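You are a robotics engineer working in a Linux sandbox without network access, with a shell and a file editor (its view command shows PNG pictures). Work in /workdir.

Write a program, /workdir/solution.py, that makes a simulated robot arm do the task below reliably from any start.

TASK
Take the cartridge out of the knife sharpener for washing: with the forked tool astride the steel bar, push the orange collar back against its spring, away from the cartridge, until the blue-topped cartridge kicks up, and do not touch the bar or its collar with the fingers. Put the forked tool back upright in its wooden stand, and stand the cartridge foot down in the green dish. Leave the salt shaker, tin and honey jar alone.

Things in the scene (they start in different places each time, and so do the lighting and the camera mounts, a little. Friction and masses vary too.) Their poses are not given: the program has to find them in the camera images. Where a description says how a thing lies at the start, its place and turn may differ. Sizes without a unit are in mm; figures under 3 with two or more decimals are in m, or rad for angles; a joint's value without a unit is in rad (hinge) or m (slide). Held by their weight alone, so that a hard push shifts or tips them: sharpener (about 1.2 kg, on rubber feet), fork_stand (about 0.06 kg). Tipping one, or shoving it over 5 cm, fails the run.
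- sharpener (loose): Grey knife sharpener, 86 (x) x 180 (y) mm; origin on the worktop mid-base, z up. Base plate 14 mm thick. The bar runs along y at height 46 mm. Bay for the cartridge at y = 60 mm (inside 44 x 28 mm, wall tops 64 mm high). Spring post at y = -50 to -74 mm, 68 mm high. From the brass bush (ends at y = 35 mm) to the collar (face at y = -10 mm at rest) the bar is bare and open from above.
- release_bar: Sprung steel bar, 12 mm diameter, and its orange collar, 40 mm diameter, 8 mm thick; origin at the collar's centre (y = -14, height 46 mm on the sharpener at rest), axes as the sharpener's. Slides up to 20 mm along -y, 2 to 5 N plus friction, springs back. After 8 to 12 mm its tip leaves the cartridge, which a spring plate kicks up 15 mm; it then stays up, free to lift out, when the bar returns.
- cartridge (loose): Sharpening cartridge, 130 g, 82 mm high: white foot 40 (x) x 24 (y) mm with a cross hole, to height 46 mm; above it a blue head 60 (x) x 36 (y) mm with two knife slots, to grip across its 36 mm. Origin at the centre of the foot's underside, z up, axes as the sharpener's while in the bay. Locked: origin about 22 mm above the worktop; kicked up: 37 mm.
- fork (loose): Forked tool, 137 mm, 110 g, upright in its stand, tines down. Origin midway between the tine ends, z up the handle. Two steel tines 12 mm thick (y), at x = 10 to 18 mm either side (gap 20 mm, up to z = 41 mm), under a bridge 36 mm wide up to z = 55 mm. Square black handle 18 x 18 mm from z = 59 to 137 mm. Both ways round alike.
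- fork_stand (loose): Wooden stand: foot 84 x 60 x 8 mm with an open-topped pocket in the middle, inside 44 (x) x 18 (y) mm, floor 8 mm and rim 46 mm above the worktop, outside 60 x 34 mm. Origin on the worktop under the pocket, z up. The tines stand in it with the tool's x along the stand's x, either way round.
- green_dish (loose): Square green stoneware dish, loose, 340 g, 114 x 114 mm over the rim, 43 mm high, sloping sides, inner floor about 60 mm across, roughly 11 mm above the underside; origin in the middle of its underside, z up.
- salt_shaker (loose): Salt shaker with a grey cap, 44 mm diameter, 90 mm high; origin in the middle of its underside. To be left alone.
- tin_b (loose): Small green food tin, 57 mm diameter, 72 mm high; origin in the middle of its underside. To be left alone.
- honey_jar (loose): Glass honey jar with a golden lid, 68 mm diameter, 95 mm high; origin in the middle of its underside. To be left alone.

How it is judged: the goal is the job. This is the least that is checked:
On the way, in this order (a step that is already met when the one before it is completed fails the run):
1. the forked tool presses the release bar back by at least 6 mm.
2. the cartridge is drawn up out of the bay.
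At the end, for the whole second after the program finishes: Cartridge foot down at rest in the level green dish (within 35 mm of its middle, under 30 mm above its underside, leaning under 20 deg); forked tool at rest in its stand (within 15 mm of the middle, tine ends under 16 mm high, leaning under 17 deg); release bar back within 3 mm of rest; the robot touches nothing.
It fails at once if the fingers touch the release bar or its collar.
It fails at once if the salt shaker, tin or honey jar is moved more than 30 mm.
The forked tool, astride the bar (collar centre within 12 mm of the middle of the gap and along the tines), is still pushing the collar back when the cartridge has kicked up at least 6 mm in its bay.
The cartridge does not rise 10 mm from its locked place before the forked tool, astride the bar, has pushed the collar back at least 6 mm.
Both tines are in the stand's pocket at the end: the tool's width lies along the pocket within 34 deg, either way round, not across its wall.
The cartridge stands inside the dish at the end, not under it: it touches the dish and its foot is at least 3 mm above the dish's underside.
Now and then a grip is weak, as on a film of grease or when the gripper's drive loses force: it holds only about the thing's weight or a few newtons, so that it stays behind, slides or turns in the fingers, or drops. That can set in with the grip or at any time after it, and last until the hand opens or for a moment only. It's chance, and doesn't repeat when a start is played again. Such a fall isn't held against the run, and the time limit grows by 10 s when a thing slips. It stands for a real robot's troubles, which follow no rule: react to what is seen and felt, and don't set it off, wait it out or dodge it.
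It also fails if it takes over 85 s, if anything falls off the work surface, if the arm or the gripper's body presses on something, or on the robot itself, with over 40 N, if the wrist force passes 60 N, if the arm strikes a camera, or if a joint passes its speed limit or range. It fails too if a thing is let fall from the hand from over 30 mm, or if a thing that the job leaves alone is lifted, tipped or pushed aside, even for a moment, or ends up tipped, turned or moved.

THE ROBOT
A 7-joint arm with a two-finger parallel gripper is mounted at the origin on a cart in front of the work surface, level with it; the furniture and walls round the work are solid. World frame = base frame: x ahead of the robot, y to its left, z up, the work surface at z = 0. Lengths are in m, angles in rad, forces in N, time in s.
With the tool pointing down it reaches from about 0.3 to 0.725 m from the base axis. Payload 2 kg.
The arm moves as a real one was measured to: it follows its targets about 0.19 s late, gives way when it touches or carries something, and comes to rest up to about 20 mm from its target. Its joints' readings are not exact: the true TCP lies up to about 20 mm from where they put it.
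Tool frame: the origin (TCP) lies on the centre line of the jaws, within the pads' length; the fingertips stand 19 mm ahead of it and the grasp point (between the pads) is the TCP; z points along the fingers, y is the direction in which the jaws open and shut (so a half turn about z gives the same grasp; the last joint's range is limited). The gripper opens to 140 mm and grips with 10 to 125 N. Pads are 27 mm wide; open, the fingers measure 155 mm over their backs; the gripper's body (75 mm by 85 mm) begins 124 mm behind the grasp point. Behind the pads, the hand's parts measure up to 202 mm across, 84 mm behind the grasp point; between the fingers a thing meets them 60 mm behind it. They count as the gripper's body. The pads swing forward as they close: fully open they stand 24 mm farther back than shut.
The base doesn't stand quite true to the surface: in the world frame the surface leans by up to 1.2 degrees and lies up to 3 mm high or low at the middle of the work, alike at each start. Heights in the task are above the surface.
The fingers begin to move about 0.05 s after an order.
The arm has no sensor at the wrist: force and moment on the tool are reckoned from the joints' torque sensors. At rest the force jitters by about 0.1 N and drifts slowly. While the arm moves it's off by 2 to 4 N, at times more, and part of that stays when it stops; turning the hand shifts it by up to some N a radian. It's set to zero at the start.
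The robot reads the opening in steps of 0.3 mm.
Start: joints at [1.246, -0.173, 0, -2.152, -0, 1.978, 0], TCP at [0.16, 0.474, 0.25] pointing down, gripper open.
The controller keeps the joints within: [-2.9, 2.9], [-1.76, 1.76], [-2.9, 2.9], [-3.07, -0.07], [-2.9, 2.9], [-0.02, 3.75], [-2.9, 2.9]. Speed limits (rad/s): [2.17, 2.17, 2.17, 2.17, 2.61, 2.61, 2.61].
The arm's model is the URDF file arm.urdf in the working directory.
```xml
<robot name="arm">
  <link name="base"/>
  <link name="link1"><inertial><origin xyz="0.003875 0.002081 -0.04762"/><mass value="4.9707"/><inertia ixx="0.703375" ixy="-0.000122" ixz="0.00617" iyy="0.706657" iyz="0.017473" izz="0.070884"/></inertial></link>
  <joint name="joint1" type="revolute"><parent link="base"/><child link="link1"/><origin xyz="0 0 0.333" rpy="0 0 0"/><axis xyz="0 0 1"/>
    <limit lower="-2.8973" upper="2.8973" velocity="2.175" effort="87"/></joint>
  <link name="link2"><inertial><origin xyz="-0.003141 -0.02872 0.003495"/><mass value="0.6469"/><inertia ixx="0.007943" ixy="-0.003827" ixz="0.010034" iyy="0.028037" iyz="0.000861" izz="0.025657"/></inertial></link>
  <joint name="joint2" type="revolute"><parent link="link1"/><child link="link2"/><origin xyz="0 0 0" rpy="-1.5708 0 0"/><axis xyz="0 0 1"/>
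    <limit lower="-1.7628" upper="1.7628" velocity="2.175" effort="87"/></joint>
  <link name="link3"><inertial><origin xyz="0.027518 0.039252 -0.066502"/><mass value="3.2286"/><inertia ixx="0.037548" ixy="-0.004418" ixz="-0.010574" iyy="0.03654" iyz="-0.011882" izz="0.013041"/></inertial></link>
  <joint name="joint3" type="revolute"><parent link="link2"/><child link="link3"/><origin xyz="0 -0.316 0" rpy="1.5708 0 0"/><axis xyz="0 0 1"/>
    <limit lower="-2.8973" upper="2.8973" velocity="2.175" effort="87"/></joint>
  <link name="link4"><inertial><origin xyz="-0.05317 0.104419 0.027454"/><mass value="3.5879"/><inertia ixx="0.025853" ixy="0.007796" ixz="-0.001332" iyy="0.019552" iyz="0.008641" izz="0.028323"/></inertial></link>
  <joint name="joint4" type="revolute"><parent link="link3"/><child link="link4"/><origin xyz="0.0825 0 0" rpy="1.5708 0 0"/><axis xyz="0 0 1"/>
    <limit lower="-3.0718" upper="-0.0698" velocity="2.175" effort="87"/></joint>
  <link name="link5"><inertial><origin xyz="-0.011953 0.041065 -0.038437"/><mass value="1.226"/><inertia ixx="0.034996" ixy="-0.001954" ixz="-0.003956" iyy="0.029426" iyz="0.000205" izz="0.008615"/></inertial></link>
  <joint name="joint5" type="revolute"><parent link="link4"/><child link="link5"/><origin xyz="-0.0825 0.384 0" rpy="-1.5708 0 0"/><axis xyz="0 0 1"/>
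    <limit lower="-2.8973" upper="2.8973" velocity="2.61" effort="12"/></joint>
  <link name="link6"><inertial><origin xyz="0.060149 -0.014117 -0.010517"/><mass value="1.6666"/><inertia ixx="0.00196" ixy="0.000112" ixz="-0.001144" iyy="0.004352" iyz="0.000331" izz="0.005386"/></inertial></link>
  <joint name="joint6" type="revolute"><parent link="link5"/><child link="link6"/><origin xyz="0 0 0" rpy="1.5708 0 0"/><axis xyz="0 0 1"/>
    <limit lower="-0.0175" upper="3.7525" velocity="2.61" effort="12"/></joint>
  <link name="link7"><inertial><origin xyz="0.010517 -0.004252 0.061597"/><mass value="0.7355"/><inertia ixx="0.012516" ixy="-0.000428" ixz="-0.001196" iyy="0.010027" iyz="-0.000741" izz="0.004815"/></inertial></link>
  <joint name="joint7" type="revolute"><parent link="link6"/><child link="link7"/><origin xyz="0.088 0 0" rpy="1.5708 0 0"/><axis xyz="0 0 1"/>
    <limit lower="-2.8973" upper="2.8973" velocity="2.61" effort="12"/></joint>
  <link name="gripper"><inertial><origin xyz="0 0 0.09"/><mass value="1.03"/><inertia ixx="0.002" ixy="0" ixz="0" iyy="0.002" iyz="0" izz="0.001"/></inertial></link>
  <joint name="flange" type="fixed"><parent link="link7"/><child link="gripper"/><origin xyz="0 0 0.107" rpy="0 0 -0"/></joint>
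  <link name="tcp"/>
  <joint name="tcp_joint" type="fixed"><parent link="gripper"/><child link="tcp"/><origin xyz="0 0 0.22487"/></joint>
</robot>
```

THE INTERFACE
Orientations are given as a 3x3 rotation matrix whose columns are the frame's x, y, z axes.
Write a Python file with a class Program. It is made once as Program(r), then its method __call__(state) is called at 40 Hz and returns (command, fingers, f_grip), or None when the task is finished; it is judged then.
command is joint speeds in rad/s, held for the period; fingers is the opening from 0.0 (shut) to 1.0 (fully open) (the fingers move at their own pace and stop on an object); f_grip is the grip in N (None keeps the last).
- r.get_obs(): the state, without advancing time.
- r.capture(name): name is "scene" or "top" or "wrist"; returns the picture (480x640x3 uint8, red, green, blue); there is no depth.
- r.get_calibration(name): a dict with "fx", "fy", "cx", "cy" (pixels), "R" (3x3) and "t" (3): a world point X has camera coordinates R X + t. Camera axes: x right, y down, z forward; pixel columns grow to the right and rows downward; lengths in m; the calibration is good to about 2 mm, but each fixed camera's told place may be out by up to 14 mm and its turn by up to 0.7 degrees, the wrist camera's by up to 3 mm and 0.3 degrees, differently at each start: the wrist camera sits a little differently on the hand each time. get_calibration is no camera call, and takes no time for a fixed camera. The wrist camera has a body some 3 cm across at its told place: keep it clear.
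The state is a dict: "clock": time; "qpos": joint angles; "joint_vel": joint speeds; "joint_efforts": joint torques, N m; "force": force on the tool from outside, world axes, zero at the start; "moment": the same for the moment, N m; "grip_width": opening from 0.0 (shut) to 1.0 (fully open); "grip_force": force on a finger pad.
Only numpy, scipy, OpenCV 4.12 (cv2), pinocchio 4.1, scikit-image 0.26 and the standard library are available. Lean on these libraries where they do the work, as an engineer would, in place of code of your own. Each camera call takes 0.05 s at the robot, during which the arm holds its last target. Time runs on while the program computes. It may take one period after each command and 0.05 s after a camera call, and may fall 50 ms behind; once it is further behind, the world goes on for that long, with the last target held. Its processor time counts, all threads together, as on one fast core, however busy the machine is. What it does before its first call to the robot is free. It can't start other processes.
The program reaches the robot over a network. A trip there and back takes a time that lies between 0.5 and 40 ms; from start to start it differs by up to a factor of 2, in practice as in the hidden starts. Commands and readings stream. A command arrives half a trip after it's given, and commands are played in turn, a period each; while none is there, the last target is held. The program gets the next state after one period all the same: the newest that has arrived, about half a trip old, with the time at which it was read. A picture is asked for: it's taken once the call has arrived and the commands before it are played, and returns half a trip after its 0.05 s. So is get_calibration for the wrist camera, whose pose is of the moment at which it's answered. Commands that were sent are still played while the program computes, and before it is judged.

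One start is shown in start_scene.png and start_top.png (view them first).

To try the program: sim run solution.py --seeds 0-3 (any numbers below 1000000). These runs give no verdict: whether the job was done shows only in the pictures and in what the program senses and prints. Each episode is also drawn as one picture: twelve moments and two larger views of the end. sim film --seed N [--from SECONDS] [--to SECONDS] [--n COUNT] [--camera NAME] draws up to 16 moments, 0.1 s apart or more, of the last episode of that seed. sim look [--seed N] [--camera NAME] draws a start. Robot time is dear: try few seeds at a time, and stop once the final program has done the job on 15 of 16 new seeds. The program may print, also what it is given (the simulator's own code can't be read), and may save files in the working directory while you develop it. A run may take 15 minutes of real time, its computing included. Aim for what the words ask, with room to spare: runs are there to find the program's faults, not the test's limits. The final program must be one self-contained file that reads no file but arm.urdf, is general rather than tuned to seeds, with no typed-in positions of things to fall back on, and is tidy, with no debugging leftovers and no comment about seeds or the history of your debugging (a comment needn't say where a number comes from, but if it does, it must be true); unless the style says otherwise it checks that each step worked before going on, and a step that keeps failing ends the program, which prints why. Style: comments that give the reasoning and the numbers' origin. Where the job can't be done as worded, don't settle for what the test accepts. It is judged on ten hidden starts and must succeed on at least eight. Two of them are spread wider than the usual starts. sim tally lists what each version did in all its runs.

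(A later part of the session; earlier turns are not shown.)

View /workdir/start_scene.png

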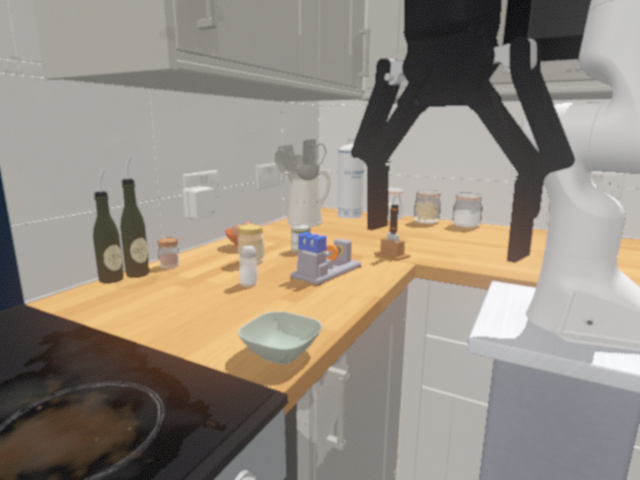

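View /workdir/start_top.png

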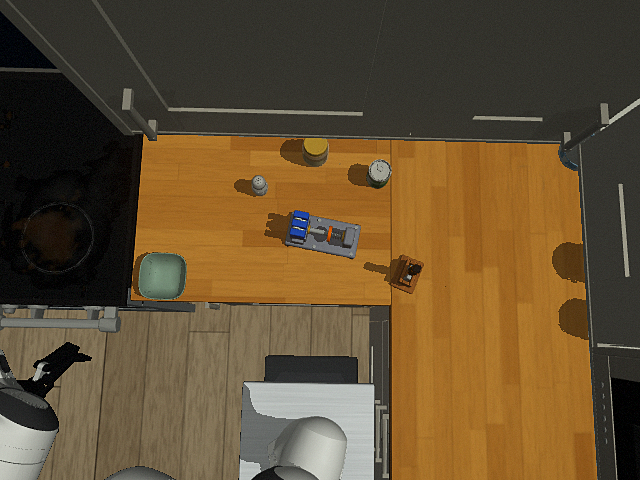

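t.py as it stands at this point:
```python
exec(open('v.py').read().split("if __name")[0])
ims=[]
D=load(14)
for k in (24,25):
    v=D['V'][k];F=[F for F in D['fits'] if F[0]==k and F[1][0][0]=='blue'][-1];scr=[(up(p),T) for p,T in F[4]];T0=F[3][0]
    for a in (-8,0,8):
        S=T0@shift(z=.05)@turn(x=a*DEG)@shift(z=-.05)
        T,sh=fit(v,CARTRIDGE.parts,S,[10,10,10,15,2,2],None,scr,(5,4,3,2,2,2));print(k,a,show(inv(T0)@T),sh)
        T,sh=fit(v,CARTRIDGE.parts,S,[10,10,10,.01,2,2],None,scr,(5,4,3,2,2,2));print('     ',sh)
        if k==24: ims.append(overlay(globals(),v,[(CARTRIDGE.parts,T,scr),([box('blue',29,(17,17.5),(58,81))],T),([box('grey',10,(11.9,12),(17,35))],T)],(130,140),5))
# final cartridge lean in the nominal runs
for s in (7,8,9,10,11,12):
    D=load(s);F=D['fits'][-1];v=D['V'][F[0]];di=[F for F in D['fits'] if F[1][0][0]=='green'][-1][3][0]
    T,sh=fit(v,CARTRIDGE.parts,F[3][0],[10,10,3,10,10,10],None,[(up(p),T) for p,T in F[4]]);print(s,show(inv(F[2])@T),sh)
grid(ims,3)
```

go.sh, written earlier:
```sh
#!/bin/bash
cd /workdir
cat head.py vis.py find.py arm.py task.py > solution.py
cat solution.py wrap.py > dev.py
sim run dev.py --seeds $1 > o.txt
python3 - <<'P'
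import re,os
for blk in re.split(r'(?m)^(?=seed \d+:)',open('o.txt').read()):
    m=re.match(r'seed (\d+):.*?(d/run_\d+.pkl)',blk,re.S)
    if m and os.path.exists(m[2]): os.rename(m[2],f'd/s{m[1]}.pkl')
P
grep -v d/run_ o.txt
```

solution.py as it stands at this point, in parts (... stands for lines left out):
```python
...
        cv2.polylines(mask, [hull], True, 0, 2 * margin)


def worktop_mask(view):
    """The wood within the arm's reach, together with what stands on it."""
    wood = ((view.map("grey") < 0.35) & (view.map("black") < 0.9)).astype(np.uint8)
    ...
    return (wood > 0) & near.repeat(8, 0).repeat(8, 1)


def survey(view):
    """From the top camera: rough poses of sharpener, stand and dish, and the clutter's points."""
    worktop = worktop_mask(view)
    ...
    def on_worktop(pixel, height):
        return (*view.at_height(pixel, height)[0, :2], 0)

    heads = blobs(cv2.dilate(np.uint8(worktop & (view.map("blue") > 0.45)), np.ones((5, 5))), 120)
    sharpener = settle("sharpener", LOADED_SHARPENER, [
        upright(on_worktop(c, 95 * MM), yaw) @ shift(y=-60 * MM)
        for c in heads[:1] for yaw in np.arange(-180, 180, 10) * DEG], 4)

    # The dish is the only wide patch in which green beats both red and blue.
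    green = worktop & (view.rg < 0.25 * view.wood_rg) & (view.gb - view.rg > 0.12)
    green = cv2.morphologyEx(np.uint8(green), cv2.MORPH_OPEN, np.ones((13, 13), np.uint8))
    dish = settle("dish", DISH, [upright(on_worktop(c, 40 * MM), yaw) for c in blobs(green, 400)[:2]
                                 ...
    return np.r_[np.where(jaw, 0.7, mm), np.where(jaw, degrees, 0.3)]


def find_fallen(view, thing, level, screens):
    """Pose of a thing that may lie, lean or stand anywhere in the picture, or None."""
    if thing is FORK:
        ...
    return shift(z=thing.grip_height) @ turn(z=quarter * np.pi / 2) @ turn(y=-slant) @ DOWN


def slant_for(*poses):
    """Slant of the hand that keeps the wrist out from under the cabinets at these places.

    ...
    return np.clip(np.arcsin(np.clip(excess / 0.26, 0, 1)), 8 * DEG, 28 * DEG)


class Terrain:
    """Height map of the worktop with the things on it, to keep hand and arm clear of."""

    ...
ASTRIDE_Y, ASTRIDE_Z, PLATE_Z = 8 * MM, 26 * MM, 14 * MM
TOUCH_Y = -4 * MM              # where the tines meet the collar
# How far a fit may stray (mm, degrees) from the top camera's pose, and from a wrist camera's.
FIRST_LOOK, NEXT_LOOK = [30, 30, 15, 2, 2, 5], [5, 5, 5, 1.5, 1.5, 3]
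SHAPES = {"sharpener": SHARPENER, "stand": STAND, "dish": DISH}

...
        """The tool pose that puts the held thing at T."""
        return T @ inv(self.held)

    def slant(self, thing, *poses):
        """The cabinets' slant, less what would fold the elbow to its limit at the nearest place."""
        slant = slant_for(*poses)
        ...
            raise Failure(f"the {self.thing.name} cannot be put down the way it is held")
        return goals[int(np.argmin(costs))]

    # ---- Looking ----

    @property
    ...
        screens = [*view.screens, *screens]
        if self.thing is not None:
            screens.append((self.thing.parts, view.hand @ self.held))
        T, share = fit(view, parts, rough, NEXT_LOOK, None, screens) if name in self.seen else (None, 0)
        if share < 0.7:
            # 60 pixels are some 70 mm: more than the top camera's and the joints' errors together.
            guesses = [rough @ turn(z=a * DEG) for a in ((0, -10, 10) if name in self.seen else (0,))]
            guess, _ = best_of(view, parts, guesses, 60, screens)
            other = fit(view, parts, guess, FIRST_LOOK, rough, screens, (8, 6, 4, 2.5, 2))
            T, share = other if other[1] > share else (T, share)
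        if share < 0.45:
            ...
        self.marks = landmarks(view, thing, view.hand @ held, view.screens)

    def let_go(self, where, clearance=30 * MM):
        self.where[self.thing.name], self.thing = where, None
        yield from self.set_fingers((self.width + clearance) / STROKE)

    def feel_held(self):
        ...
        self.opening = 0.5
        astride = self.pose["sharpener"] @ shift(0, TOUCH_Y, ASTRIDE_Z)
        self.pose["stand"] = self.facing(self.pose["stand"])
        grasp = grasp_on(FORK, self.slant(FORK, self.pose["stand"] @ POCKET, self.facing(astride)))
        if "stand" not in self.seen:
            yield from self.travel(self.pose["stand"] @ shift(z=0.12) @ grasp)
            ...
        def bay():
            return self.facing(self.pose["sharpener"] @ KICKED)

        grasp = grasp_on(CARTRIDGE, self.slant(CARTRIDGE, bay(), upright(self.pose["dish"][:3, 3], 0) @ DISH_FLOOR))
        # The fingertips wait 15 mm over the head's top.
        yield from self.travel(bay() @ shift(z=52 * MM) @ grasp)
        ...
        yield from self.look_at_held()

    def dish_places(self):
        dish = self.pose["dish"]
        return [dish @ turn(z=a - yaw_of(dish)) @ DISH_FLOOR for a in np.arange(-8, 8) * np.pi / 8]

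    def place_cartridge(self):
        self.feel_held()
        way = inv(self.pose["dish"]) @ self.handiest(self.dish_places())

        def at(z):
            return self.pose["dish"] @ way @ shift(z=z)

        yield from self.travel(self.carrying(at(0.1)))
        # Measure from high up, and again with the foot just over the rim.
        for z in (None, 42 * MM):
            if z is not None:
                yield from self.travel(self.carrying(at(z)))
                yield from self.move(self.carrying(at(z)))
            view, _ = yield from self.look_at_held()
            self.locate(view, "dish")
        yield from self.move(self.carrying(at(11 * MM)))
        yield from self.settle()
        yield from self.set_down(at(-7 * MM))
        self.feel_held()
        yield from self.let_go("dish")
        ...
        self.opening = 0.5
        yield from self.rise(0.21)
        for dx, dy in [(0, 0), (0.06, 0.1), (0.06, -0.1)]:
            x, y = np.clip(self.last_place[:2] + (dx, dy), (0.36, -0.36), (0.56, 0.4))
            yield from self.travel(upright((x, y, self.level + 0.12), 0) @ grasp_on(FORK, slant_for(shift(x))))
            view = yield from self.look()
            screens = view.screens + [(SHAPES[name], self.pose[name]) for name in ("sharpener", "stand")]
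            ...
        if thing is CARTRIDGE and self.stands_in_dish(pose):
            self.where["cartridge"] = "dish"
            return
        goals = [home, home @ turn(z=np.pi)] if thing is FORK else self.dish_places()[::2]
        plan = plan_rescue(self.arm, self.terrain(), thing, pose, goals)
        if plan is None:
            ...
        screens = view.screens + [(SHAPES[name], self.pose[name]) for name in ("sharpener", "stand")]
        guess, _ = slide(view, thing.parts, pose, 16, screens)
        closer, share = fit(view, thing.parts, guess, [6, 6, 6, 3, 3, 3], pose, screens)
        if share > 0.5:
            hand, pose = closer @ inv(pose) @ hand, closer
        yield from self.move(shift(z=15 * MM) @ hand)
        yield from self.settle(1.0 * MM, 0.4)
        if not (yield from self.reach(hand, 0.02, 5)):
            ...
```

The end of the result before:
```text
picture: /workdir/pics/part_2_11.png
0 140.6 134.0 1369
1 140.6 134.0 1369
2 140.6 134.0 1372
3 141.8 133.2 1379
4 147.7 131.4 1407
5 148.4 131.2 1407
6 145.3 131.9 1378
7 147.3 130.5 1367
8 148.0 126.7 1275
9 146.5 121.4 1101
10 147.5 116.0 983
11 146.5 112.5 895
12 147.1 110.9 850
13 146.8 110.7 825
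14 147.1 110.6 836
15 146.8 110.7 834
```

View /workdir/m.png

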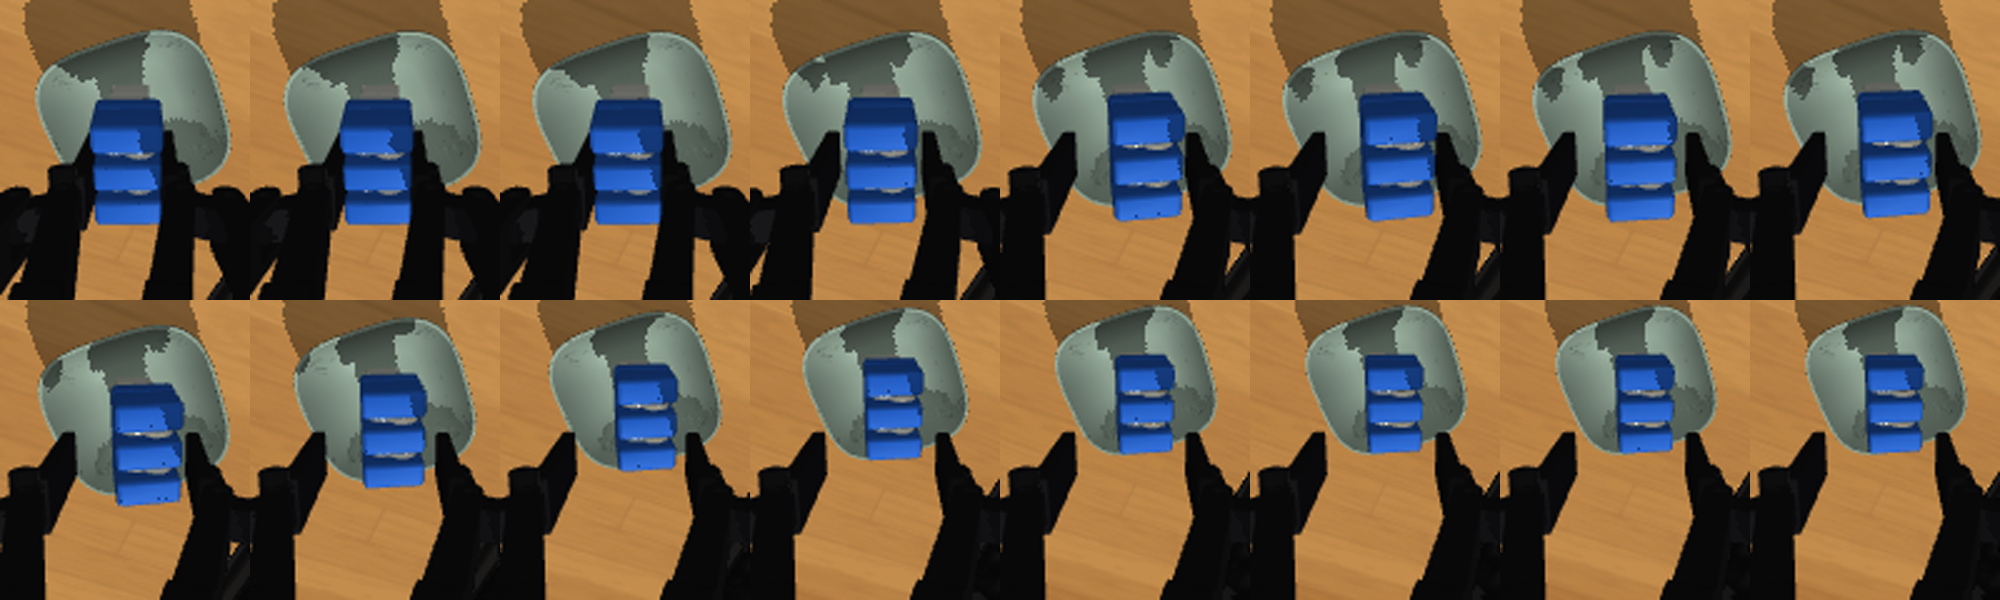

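```bash
cd /workdir; cat > t.py <<'E'
exec(open('v.py').read().split("if __name")[0])
ims=[]
for s in (7,8,9,10,11,12):
    D=load(s);F=D['fits'][-1];v=D['V'][F[0]];di=[F for F in D['fits'] if F[1][0][0]=='green'][-1][3][0]
    scr=[(up(p),T) for p,T in F[4]]
    d2,_=fit(v,DISH,di,[5,5,2,.5,.5,3],None,scr+[(HEAD,F[3][0])])
    print(s,show(inv(F[2])@d2@inv(di)@F[2]),yaw_of(inv(di)@F[2])/DEG)
    ims.append(overlay(globals(),v,[(CARTRIDGE.parts,F[2]),(DISH,di)],(150,180),4,np.array([305,230])))
grid(ims,3)
E
python3 t.py
```

View /workdir/m.png

```text
7 [ 0.59 -0.19 -0.22] [0.02 0.12 0.08] -26.67895865241378
8 [ 0.65 -0.99 -0.19] [-0.06 -0.1  -0.16] 26.814332052762268
9 [ 0.61 -0.77  0.  ] [-0.1  -0.01 -0.15] 34.83240455987647
10 [ 0.59 -0.39 -0.2 ] [-0.13  0.05  0.07] -9.728603535093068
11 [ 0.57 -0.39 -0.1 ] [-0.08  0.04  0.05] 71.68653644046324
12 [ 0.41 -0.7  -0.57] [-0.17  0.37 -0.03] -7.144486804985814
```

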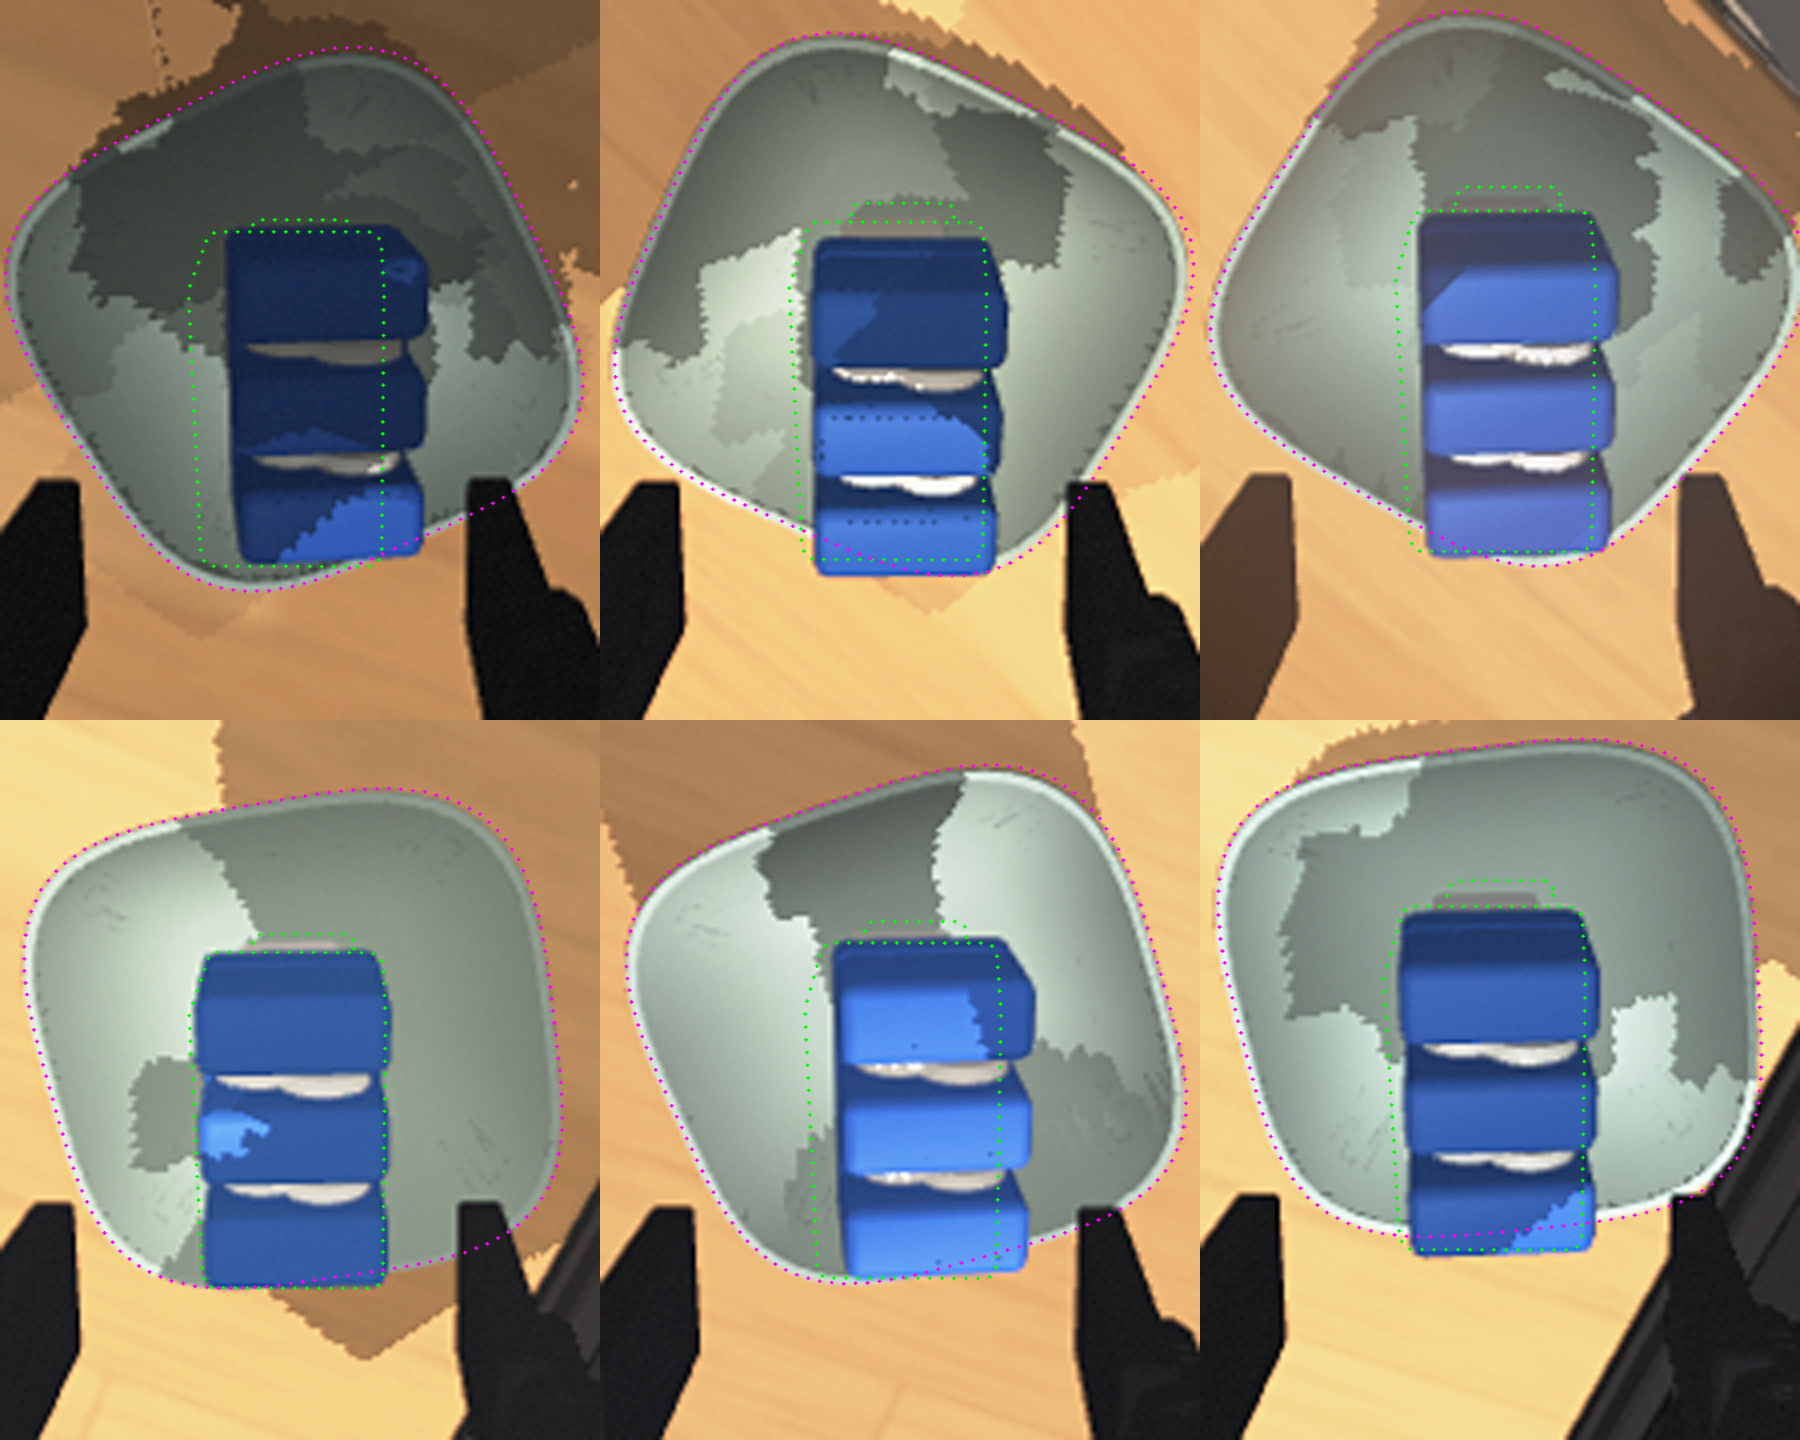

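```bash
cd /workdir; cat > touch.py <<'E'
_P2=Program
class Program(_P2):
    def dish_places(s): return [s.pose['dish']@turn(z=a*np.pi/2)@DISH_FLOOR for a in range(4)]
    def set_down(s,goal,*a):
        if s.thing is CARTRIDGE and np.linalg.norm((goal-s.pose['dish'])[:2,3])<.02:
            g=goal@shift(z=.007)
            v,_=yield from s.look_at_held();d0=s.pose['dish'];s.locate(v,'dish');s.say('way',inv(d0)@g)
            T,sh=fit(v,CARTRIDGE.parts,v.hand@s.held,[3,3,3,4,4,3],None,v.screens);s.say('inhand',inv(v.hand@s.held)@T,sh)
            for x,y in [(0,y) for y in (-16,-12,-8,-4,0,4,8,12,16)]+[(x,0) for x in (-12,-8,-4,0,4,8,12)]:
                yield from s.move(s.carrying(g@shift(x*MM,y*MM,.012)));yield from s.settle(.0008,.3)
                yield from s.reach(s.carrying(g@shift(x*MM,y*MM,-.004)),.013,3.5)
                s.say('TOUCH',(inv(g)@s.hand@s.held)[:3,3]*1000,s.forces[-1]-s.forces[0])
                yield from s.move(shift(z=.008)@s.arm.ref)
            yield from s.move(s.carrying(g@shift(z=.012)))
        yield from super().set_down(goal,*a)
E
./go.sh 12 touch.py | grep -A40 -B4 way | grep -v stopped
```

```text
    34.6    held [-0. -0.  0.][-0.  0.  0.] 27 1.0 0.16 False 69.06
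    34.6 dish [528.7 369.6   7.4][31.9 -3.8 -0.9] d [-0.1  1.9  1.7][-0.1 -0.7 -0.6] 1.0
    35.4    held [ 0. -0.  0.][-0.  0.  0.] 27 1.0 0.21 False 69.05
    35.4 dish [527.9 370.8   8.3][32.  -4.6 -1.1] d [0.  1.4 0.9][ 0.1 -0.8 -0.1] 1.0
    35.4 way [ 0. -0. 11.][-0.  0. -0.]
    35.4 inhand [-1.5 -1.6  1.8][ 0.2 -0.5 -1.4] 0.83
    36.9 TOUCH [  1.01 -15.15   4.05] [-2.1   0.93  3.34]
    38.6 TOUCH [  0.44 -11.3    3.64] [-1.57 -0.28  3.47]
    40.2 TOUCH [ 0.32 -7.47  3.58] [-2.77 -0.75  6.69]
    41.7 TOUCH [ 0.22 -3.32  3.67] [ 0.17 -0.29  3.53]
    43.4 TOUCH [0.99 0.59 3.46] [-1.3  -1.09  2.43]
    45.2 TOUCH [0.45 4.59 3.48] [-0.84 -0.95  5.7 ]
    46.8 TOUCH [1.03 8.63 3.46] [-2.06 -0.24  3.43]
    48.5 TOUCH [ 0.99 12.49  3.47] [-0.65 -1.41  4.07]
    50.3 TOUCH [ 0.23 16.3   4.2 ] [-1.26 -1.46  5.97]
    51.9 TOUCH [-11.74   0.65   7.59] [-1.57 -2.18  7.91]
    53.4 TOUCH [-6.01  1.41  5.84] [ 0.72 -0.14  3.8 ]
    55.2 TOUCH [-0.75  0.92  3.93] [-0.97 -1.05  3.61]
    56.7 TOUCH [1.12 0.5  3.57] [-1.52 -0.96  5.31]
    58.2 TOUCH [3.8  0.56 4.17] [-2.63 -1.96  7.68]
    59.6 TOUCH [7.69 0.65 4.88] [-2.31 -2.5   4.79]
    61.1 TOUCH [11.    0.64  5.53] [-0.43 -0.39  5.85]
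    Done: the fork is in its stand and the cartridge stands in the dish.
seed 12 drawn, picture: /workdir/pics/film_52_12.png
1 run
```

```bash
cd /workdir; python3 - <<'E'
s=open('find.py').read()
a=s.index('def find_fallen(')
s=s[:a]+'''def fork_guesses(view, level):
    """Poses that put the handle's two bands on a pair of thin orange marks in the picture."""
    thin = cv2.morphologyEx(view.map("band"), cv2.MORPH_TOPHAT, np.ones((7, 7), np.uint8))
    dark = cv2.blur(view.map("black"), (11, 11))
    marks = blobs((thin > 0.4) & (view.rg > view.wood_rg) & (dark > 0.25) & within_reach(view), 8)
    first, apart = 73.4 * MM, 52.1 * MM
    for p, q in itertools.permutations(marks[:10], 2):
        # It may rest on the worktop, the sharpener's plate, or something as high as the post.
        for base, slope in itertools.product(np.array([0, 14, 40, 65]) * MM,
                                             np.array([-30, -15, 0, 15, 30, 45, 60, 75, 90]) * DEG):
            rise = np.sin(slope)
            z = level + base + 9 * MM * np.cos(slope) + max(first * rise, (first - 137 * MM) * rise)
            a, b = view.at_height(p, z)[0], view.at_height(q, z + apart * rise)[0]
            if abs(np.linalg.norm(b - a) - apart) < 6 * MM:
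                axis = (b - a) / np.linalg.norm(b - a)
                T = upright(a, np.arctan2(axis[1], axis[0])) @ turn(y=np.arccos(axis[2]))
                for roll in np.array([0, 45, 90, 135]) * DEG:
                    yield T @ turn(z=roll) @ shift(z=-first)


def cartridge_guesses(view, level):
    """Poses in all attitudes, on the worktop, that put the head on a blue patch."""
    blue = cv2.morphologyEx(np.uint8(view.map("blue") > 0.45), cv2.MORPH_CLOSE, np.ones((7, 7), np.uint8))
    attitudes = ([turn(x=a * DEG) for a in (0, 30, 60, 90, 120, 180)]
                 + [turn(y=a * DEG) for a in (30, 60, 90)])
    for centre in blobs(blue & within_reach(view), 300)[:1]:
        for attitude, yaw in itertools.product(attitudes, np.arange(0, 360, 15) * DEG):
            T = turn(z=yaw) @ attitude @ shift(z=-CARTRIDGE.grip_height)
            yield shift(*view.at_height(centre, level - lowest(CARTRIDGE, T))[0]) @ T


def lowest(thing, T):
    return min(apply(T, p.points)[:, 2].min() for p in thing.parts)


def find_fallen(view, thing, level, screens):
    """Pose of a thing that may lie, lean or stand anywhere in the picture, or None."""
    body = [p for p in thing.parts if p.colour != "band"]
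    guesses = fork_guesses(view, level) if thing is FORK else cartridge_guesses(view, level)
    hits = sorted((slide(view, body, T, 6) for T in guesses), key=lambda hit: -hit[1])
    best, most = None, 0.0
    for guess, _ in hits[:10]:
        T, share = fit(view, thing.parts, guess, [25] * 3 + [12] * 3, None, screens, (6, 5, 4, 3, 2, 2))
        trials = [(T, share, 1.0)]
        # One picture tells distance and slope badly, and most things end up flat on the worktop,
        # so that reading is preferred if it matches nearly as well.
        up = np.argmax(np.abs(T[2, :3]))
        tilt = np.cross(T[:3, up], [0, 0, np.sign(T[2, up])])
        if np.linalg.norm(tilt) < 0.4:
            middle = apply(T, [0, 0, 0.6 * thing.grip_height])
            flat = turn(*tilt) @ T
            flat[:3, 3] = -flat[:3, 2] * 0.6 * thing.grip_height
            flat = shift(*view.at_height(view.project([middle]), level - lowest(thing, flat))[0]) @ flat
            freedom = np.where(np.arange(3) == up, [[1], [10]], [[10], [0.7]]).ravel()
            trials.append((*fit(view, thing.parts, flat, freedom, None, screens), 1.08))
        for T, share, bonus in trials:
            score = bonus * share * slide(view, thing.parts, T, 0, screens)[1]
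            if share > 0.5 and lowest(thing, T) > level - 15 * MM and score > most:
                best, most = T, score
    return best
'''
a=s.index('def worktop_mask(');b=s.index('def survey(')
s=s[:a]+'''def within_reach(view):
    """Mask of the pixels that look at the worktop's plane where the arm can get to it."""
    pixels = np.dstack(np.meshgrid(np.arange(4, 640, 8), np.arange(4, 480, 8))).reshape(-1, 2)
    x, y, _ = view.at_height(pixels, 0.0).T
    return ((np.hypot(x, y) < 0.78) & (x > 0.15)).reshape(60, 80).repeat(8, 0).repeat(8, 1)


def worktop_mask(view):
    """The wood within the arm's reach in the top picture, together with what stands on it."""
    wood = np.uint8((view.map("grey") < 0.35) & (view.map("black") < 0.9))
    wood = cv2.morphologyEx(wood, cv2.MORPH_OPEN, np.ones((5, 5), np.uint8))
    wood = cv2.morphologyEx(wood, cv2.MORPH_CLOSE, np.ones((55, 55), np.uint8))
    return (wood > 0) & within_reach(view)


'''+s[b:]
# the dish and the head are recognised by colour alone, even where they reach the worktop's edge
s=s.replace('np.uint8(worktop & (view.map("blue") > 0.45))','np.uint8(within_reach(view) & (view.map("blue") > 0.45))').replace("green = worktop & (view.rg","green = within_reach(view) & (view.map(\"black\") < 0.8) & (view.rg")
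open('find.py','w').write(s)

s=open('plan.py').read()
a=s.index('def slant_for(');b=s.index('class Terrain')
s=s[:a]+s[b:]
open('plan.py','w').write(s)

s=open('task.py').read()
a=s.index('    def slant(');b=s.index('    # ---- Looking')
s=s[:a]+'''    def room_for(self, terrain, hand):
        """Margin of the arm, up to 10 mm, with the tool at hand and 0.12 m higher; -1 if it
        cannot get there or has the elbow at its limit."""
        qs = [self.arm.solve(shift(z=z) @ hand) for z in (0, 0.12)]
        if any(q is None or q[3] < Q_LOW[3] + 0.03 for q in qs):
            return -1.0
        return min(10 * MM, *(terrain.margin(self.arm, q) for q in qs))

    def grasp_for(self, thing, *stops):
        """A grasp with which the thing can be at one of the poses of each stop.

        Slanting the hand brings the wrist out from under the cabinets. But it turns errors in the
        distance from the camera into sideways ones, so no more slant is used than helps.
        """
        terrain, best, most = self.terrain(), None, -np.inf
        for slant in np.arange(8, 30, 3) * DEG:
            grasp = grasp_on(thing, slant)
            room = min(max(self.room_for(terrain, T @ grasp) for T in stop) for stop in stops)
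            if room > most + MM:
                best, most = grasp, room
            if most > 9 * MM:
                break
        return best

    def handiest(self, goals):
        """Of equally good poses for the held thing, one that is roomy and near in joint space."""
        terrain, costs = self.terrain(), []
        for goal in goals:
            q = self.arm.solve(self.carrying(goal))
            costs.append(np.inf if q is None else np.abs(q - self.arm.q_ref).sum()
                         - 200 * self.room_for(terrain, self.carrying(goal)))
        if min(costs) == np.inf:
            raise Failure(f"the {self.thing.name} cannot be put down the way it is held")
        return goals[int(np.argmin(costs))]

'''+s[b:]
s=s.replace('''grasp = grasp_on(FORK, self.slant(FORK, self.pose["stand"] @ POCKET, self.facing(astride)))''','''grasp = self.grasp_for(FORK, [self.pose["stand"] @ POCKET], [self.facing(astride)])''')
s=s.replace('''grasp = grasp_on(CARTRIDGE, self.slant(CARTRIDGE, bay(), upright(self.pose["dish"][:3, 3], 0) @ DISH_FLOOR))''','''grasp = self.grasp_for(CARTRIDGE, [bay()], [T for T in self.dish_places() if T[0, 0] > 0])''')
s=s.replace('''        dish = self.pose["dish"]
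        return [dish @ turn(z=a - yaw_of(dish)) @ DISH_FLOOR for a in np.arange(-8, 8) * np.pi / 8]''','''        """The floor curves up towards the sides. Square to them the foot sits on both its ends;
        askew it rocks on two corners, and its 24 mm leave it little before it topples."""
        return [self.pose["dish"] @ turn(z=a) @ DISH_FLOOR for a in np.arange(4) * np.pi / 2]''')
s=s.replace("self.dish_places()[::2]","self.dish_places()")
s=s.replace('''        # Measure from high up, and again with the foot just over the rim.
        for z in (None, 42 * MM):''','''        # Measure from high up, and again with the foot just over the floor.
        for z in (None, 14 * MM):''').replace('''        yield from self.move(self.carrying(at(11 * MM)))
        yield from self.settle()
''','''        yield from self.move(self.carrying(at(10 * MM)))
        yield from self.settle(1.0 * MM, 0.4)
''')
s=s.replace('''        self.where[self.thing.name], self.thing = where, None
''','''        """Open slowly at first, so that a thing that settles leans on a pad and gains no speed."""
        self.where[self.thing.name], self.thing = where, None
        for more in np.arange(0, min(clearance, 14 * MM), 25 * MM * DT):
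            self.opening = (self.width + more) / STROKE
            yield
''')
s=s.replace('''            x, y = np.clip(self.last_place[:2] + (dx, dy), (0.36, -0.36), (0.56, 0.4))
            yield from self.travel(upright((x, y, self.level + 0.12), 0) @ grasp_on(FORK, slant_for(shift(x))))''','''            x, y = np.clip(self.last_place[:2] + (dx, dy), (0.42, -0.34), (0.54, 0.36))
            yield from self.travel(shift(x, y, self.level + 0.22) @ turn(y=-15 * DEG) @ DOWN)''')
s=s.replace('''        if share > 0.5:
            hand, pose = closer @ inv(pose) @ hand, closer
''','''        if share < 0.5 or gap(closer, pose)[1] > 12 * DEG:
            raise Setback(f"from close by the {thing.name} is not as it seemed")
        hand, pose = closer @ inv(pose) @ hand, closer
''')
# dish tilt
s=s.replace('''        T, share = fit(view, parts, rough, NEXT_LOOK, None, screens) if name in self.seen else (None, 0)
''','''        # The dish's outline says little about its tilt, so it is given the sharpener's.
        trust = [1, 1, 1, 0.25, 0.25, 1] if name == "dish" else np.ones(6)
        if name == "dish" and name not in self.seen:
            tilt = np.cross(rough[:3, 2], self.pose["sharpener"][:3, 2])
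            rough = shift(*rough[:3, 3]) @ turn(*tilt) @ turn(z=yaw_of(rough))
        T, share = None, 0.0
        if name in self.seen:
            T, share = fit(view, parts, rough, trust * NEXT_LOOK, None, screens)
''').replace("fit(view, parts, guess, FIRST_LOOK,","fit(view, parts, guess, trust * FIRST_LOOK,").replace("FIRST_LOOK, NEXT_LOOK = [30, 30, 15, 2, 2, 5], [5, 5, 5, 1.5, 1.5, 3]","FIRST_LOOK, NEXT_LOOK = np.array([[30, 30, 15, 2, 2, 5], [5, 5, 5, 1.5, 1.5, 3]])")
open('task.py','w').write(s)
E
cat head.py vis.py find.py arm.py plan.py task.py > solution.py
cat > t.py <<'E'
exec(open('v.py').read().split("if __name")[0])
import time
ims=[]
for s,th,ks in((13,FORK,(5,6,7,8,9,10)),(14,CARTRIDGE,(18,21,27,28,29,30)),(12,FORK,(0,1)),(7,FORK,(0,)),(12,CARTRIDGE,(13,))):
  D=load(s)
  for k in ks:
    v=D['V'][k];st,hand=D['views'][k][3:];t=time.time()
    T=find_fallen(v,th,.003,[(gripper(st['grip_width']),hand)])
    print(s,k,None if T is None else (T[:3,3]*1000,T[:3,2],T[:3,0]),round(time.time()-t,2))
    if T is not None: ims.append(overlay(globals(),v,[(th.parts,T)],(160,140),3))
grid(ims,4)
for s in range(30):
    im,k=pickle.load(open(f'd/start_{s}.pkl','rb'))['top'];a,b,c,_=survey(View(im,k,campose(k)));print(s,a[:2,3],b[:2,3],c[:2,3],end=';')
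E
python3 t.py
```

View /workdir/m.png

```text
13 5 (array([458.62,  56.12,  11.61]), array([-0.31, -0.95, -0.01]), array([ 0.95, -0.31,  0.01])) 1.41
13 6 (array([462.49,  55.  ,   5.52]), array([-0.31, -0.95,  0.  ]), array([ 0.95, -0.31,  0.05])) 1.22
13 7 (array([446.47,  53.69,   4.27]), array([-0.32, -0.95,  0.08]), array([ 0.95, -0.31,  0.04])) 1.68
13 8 None 0.02
13 9 None 0.63
13 10 (array([449.31,  50.41,   7.66]), array([-0.26, -0.96,  0.1 ]), array([ 0.96, -0.26,  0.  ])) 1.49
14 18 (array([386.05, 122.31,  20.51]), array([1.  , 0.08, 0.02]), array([-0.08,  0.99,  0.07])) 0.9
14 21 (array([461.21,  72.12,  21.11]), array([-0.14,  0.99, -0.01]), array([-0.99, -0.14, -0.  ])) 0.73
14 27 (array([541.36, 338.77,  25.28]), array([-0.24,  0.65,  0.72]), array([-0.84, -0.51,  0.18])) 0.76
14 28 (array([547.95, 332.65,  23.7 ]), array([-0.24,  0.68,  0.7 ]), array([-0.85, -0.5 ,  0.19])) 0.62
14 29 (array([549.54, 332.31,  23.87]), array([-0.24,  0.68,  0.69]), array([-0.85, -0.5 ,  0.19])) 0.83
14 30 (array([544.8 , 331.78,  23.62]), array([-0.25,  0.68,  0.69]), array([-0.84, -0.5 ,  0.18])) 0.67
12 0 (array([ 374.45, -316.72,    2.89]), array([-0.  ,  0.02,  1.  ]), array([-0.94,  0.35, -0.01])) 1.33
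12 1 (array([ 373.06, -314.81,    7.18]), array([-0.01,  0.03,  1.  ]), array([-0.94,  0.35, -0.02])) 1.1
7 0 (array([587.57, 336.54,   3.25]), array([-0.01, -0.01,  1.  ]), array([ 0.99, -0.11,  0.01])) 6.34
12 13 None 0.01
0 [0.44 0.08] [ 0.37 -0.24] [0.5  0.25];1 [0.51 0.13] [ 0.45 -0.29] [0.43 0.36];2 [ 0.46 -0.08] [0.44 0.35] [ 0.43 -0.36];3 [0.54 0.01] [ 0.51 -0.25] [0.49 0.27];4 [0.44 0.11] [0.45 0.3 ] [ 0.42 -0.32];5 [ 0.44 -0.02] [0.48 0.2 ] [ 0.47 -0.31];6 [0.43 0.05] [ 0.56 -0.24] [0.42 0.27];7 [0.42 0.1 ] [0.57 0.34] [ 0.42 -0.37];8 [ 0.53 -0.02] [ 0.48 -0.23] [0.45 0.29];9 [0.55 0.01] [ 0.35 -0.35] [0.43 0.31];10 [ 0.48 -0.1 ] [ 0.34 -0.34] [0.52 0.36];11 [ 0.46 -0.05] [ 0.32 -0.35] [0.51 0.3 ];12 [0.52 0.05] [ 0.36 -0.28] [0.51 0.38];13 [ 0.57 -0.05] [0.45 0.31] [ 0.46 -0.37];14 [0.55 0.05] [ 0.33 -0.34] [0.54 0.36];15 [ 0.47 -0.08] [0.53 0.19] [ 0.41 -0.34];16 [0.53 0.02] [0.56 0.33] [ 0.49 -0.36];17 [ 0.54 -0.  ] [ 0.39 -0.28] [0.46 0.36];18 [ 0.45 -0.01] [ 0.4  -0.19] [0.51 0.33];19 [ 0.49 -0.05] [0.54 0.36] [ 0.47 -0.28];20 [ 0.54 -0.11] [0.56 0.21] [ 0.36 -0.31];21 [0.5 0.1] [0.53 0.38] [ 0.51 -0.36];22 [ 0.51 -0.14] [ 0.3  -0.37] [0.53 0.29];23 [ 0.55 -0.09] [ 0.43 -0.27] [0.49 0.26];24 [ 0.55 -0.04] [ 0.36 -0.3 ] [0.38 0.26];25 [ 0.51 -0.02] [0.4  0.25] [ 0.49 -0.39];26 [ 0.54 -0.06] [ 0.36 -0.34] [0.47 0.34];27 [ 0.43 -0.1 ] [ 0.42 -0.32] [0.46 0.21];28 [ 0.46 -0.03] [0.5  0.23] [ 0.39 -0.34];29 [ 0.44 -0.07] [ 0.44 -0.36] [0.46 0.32];
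```

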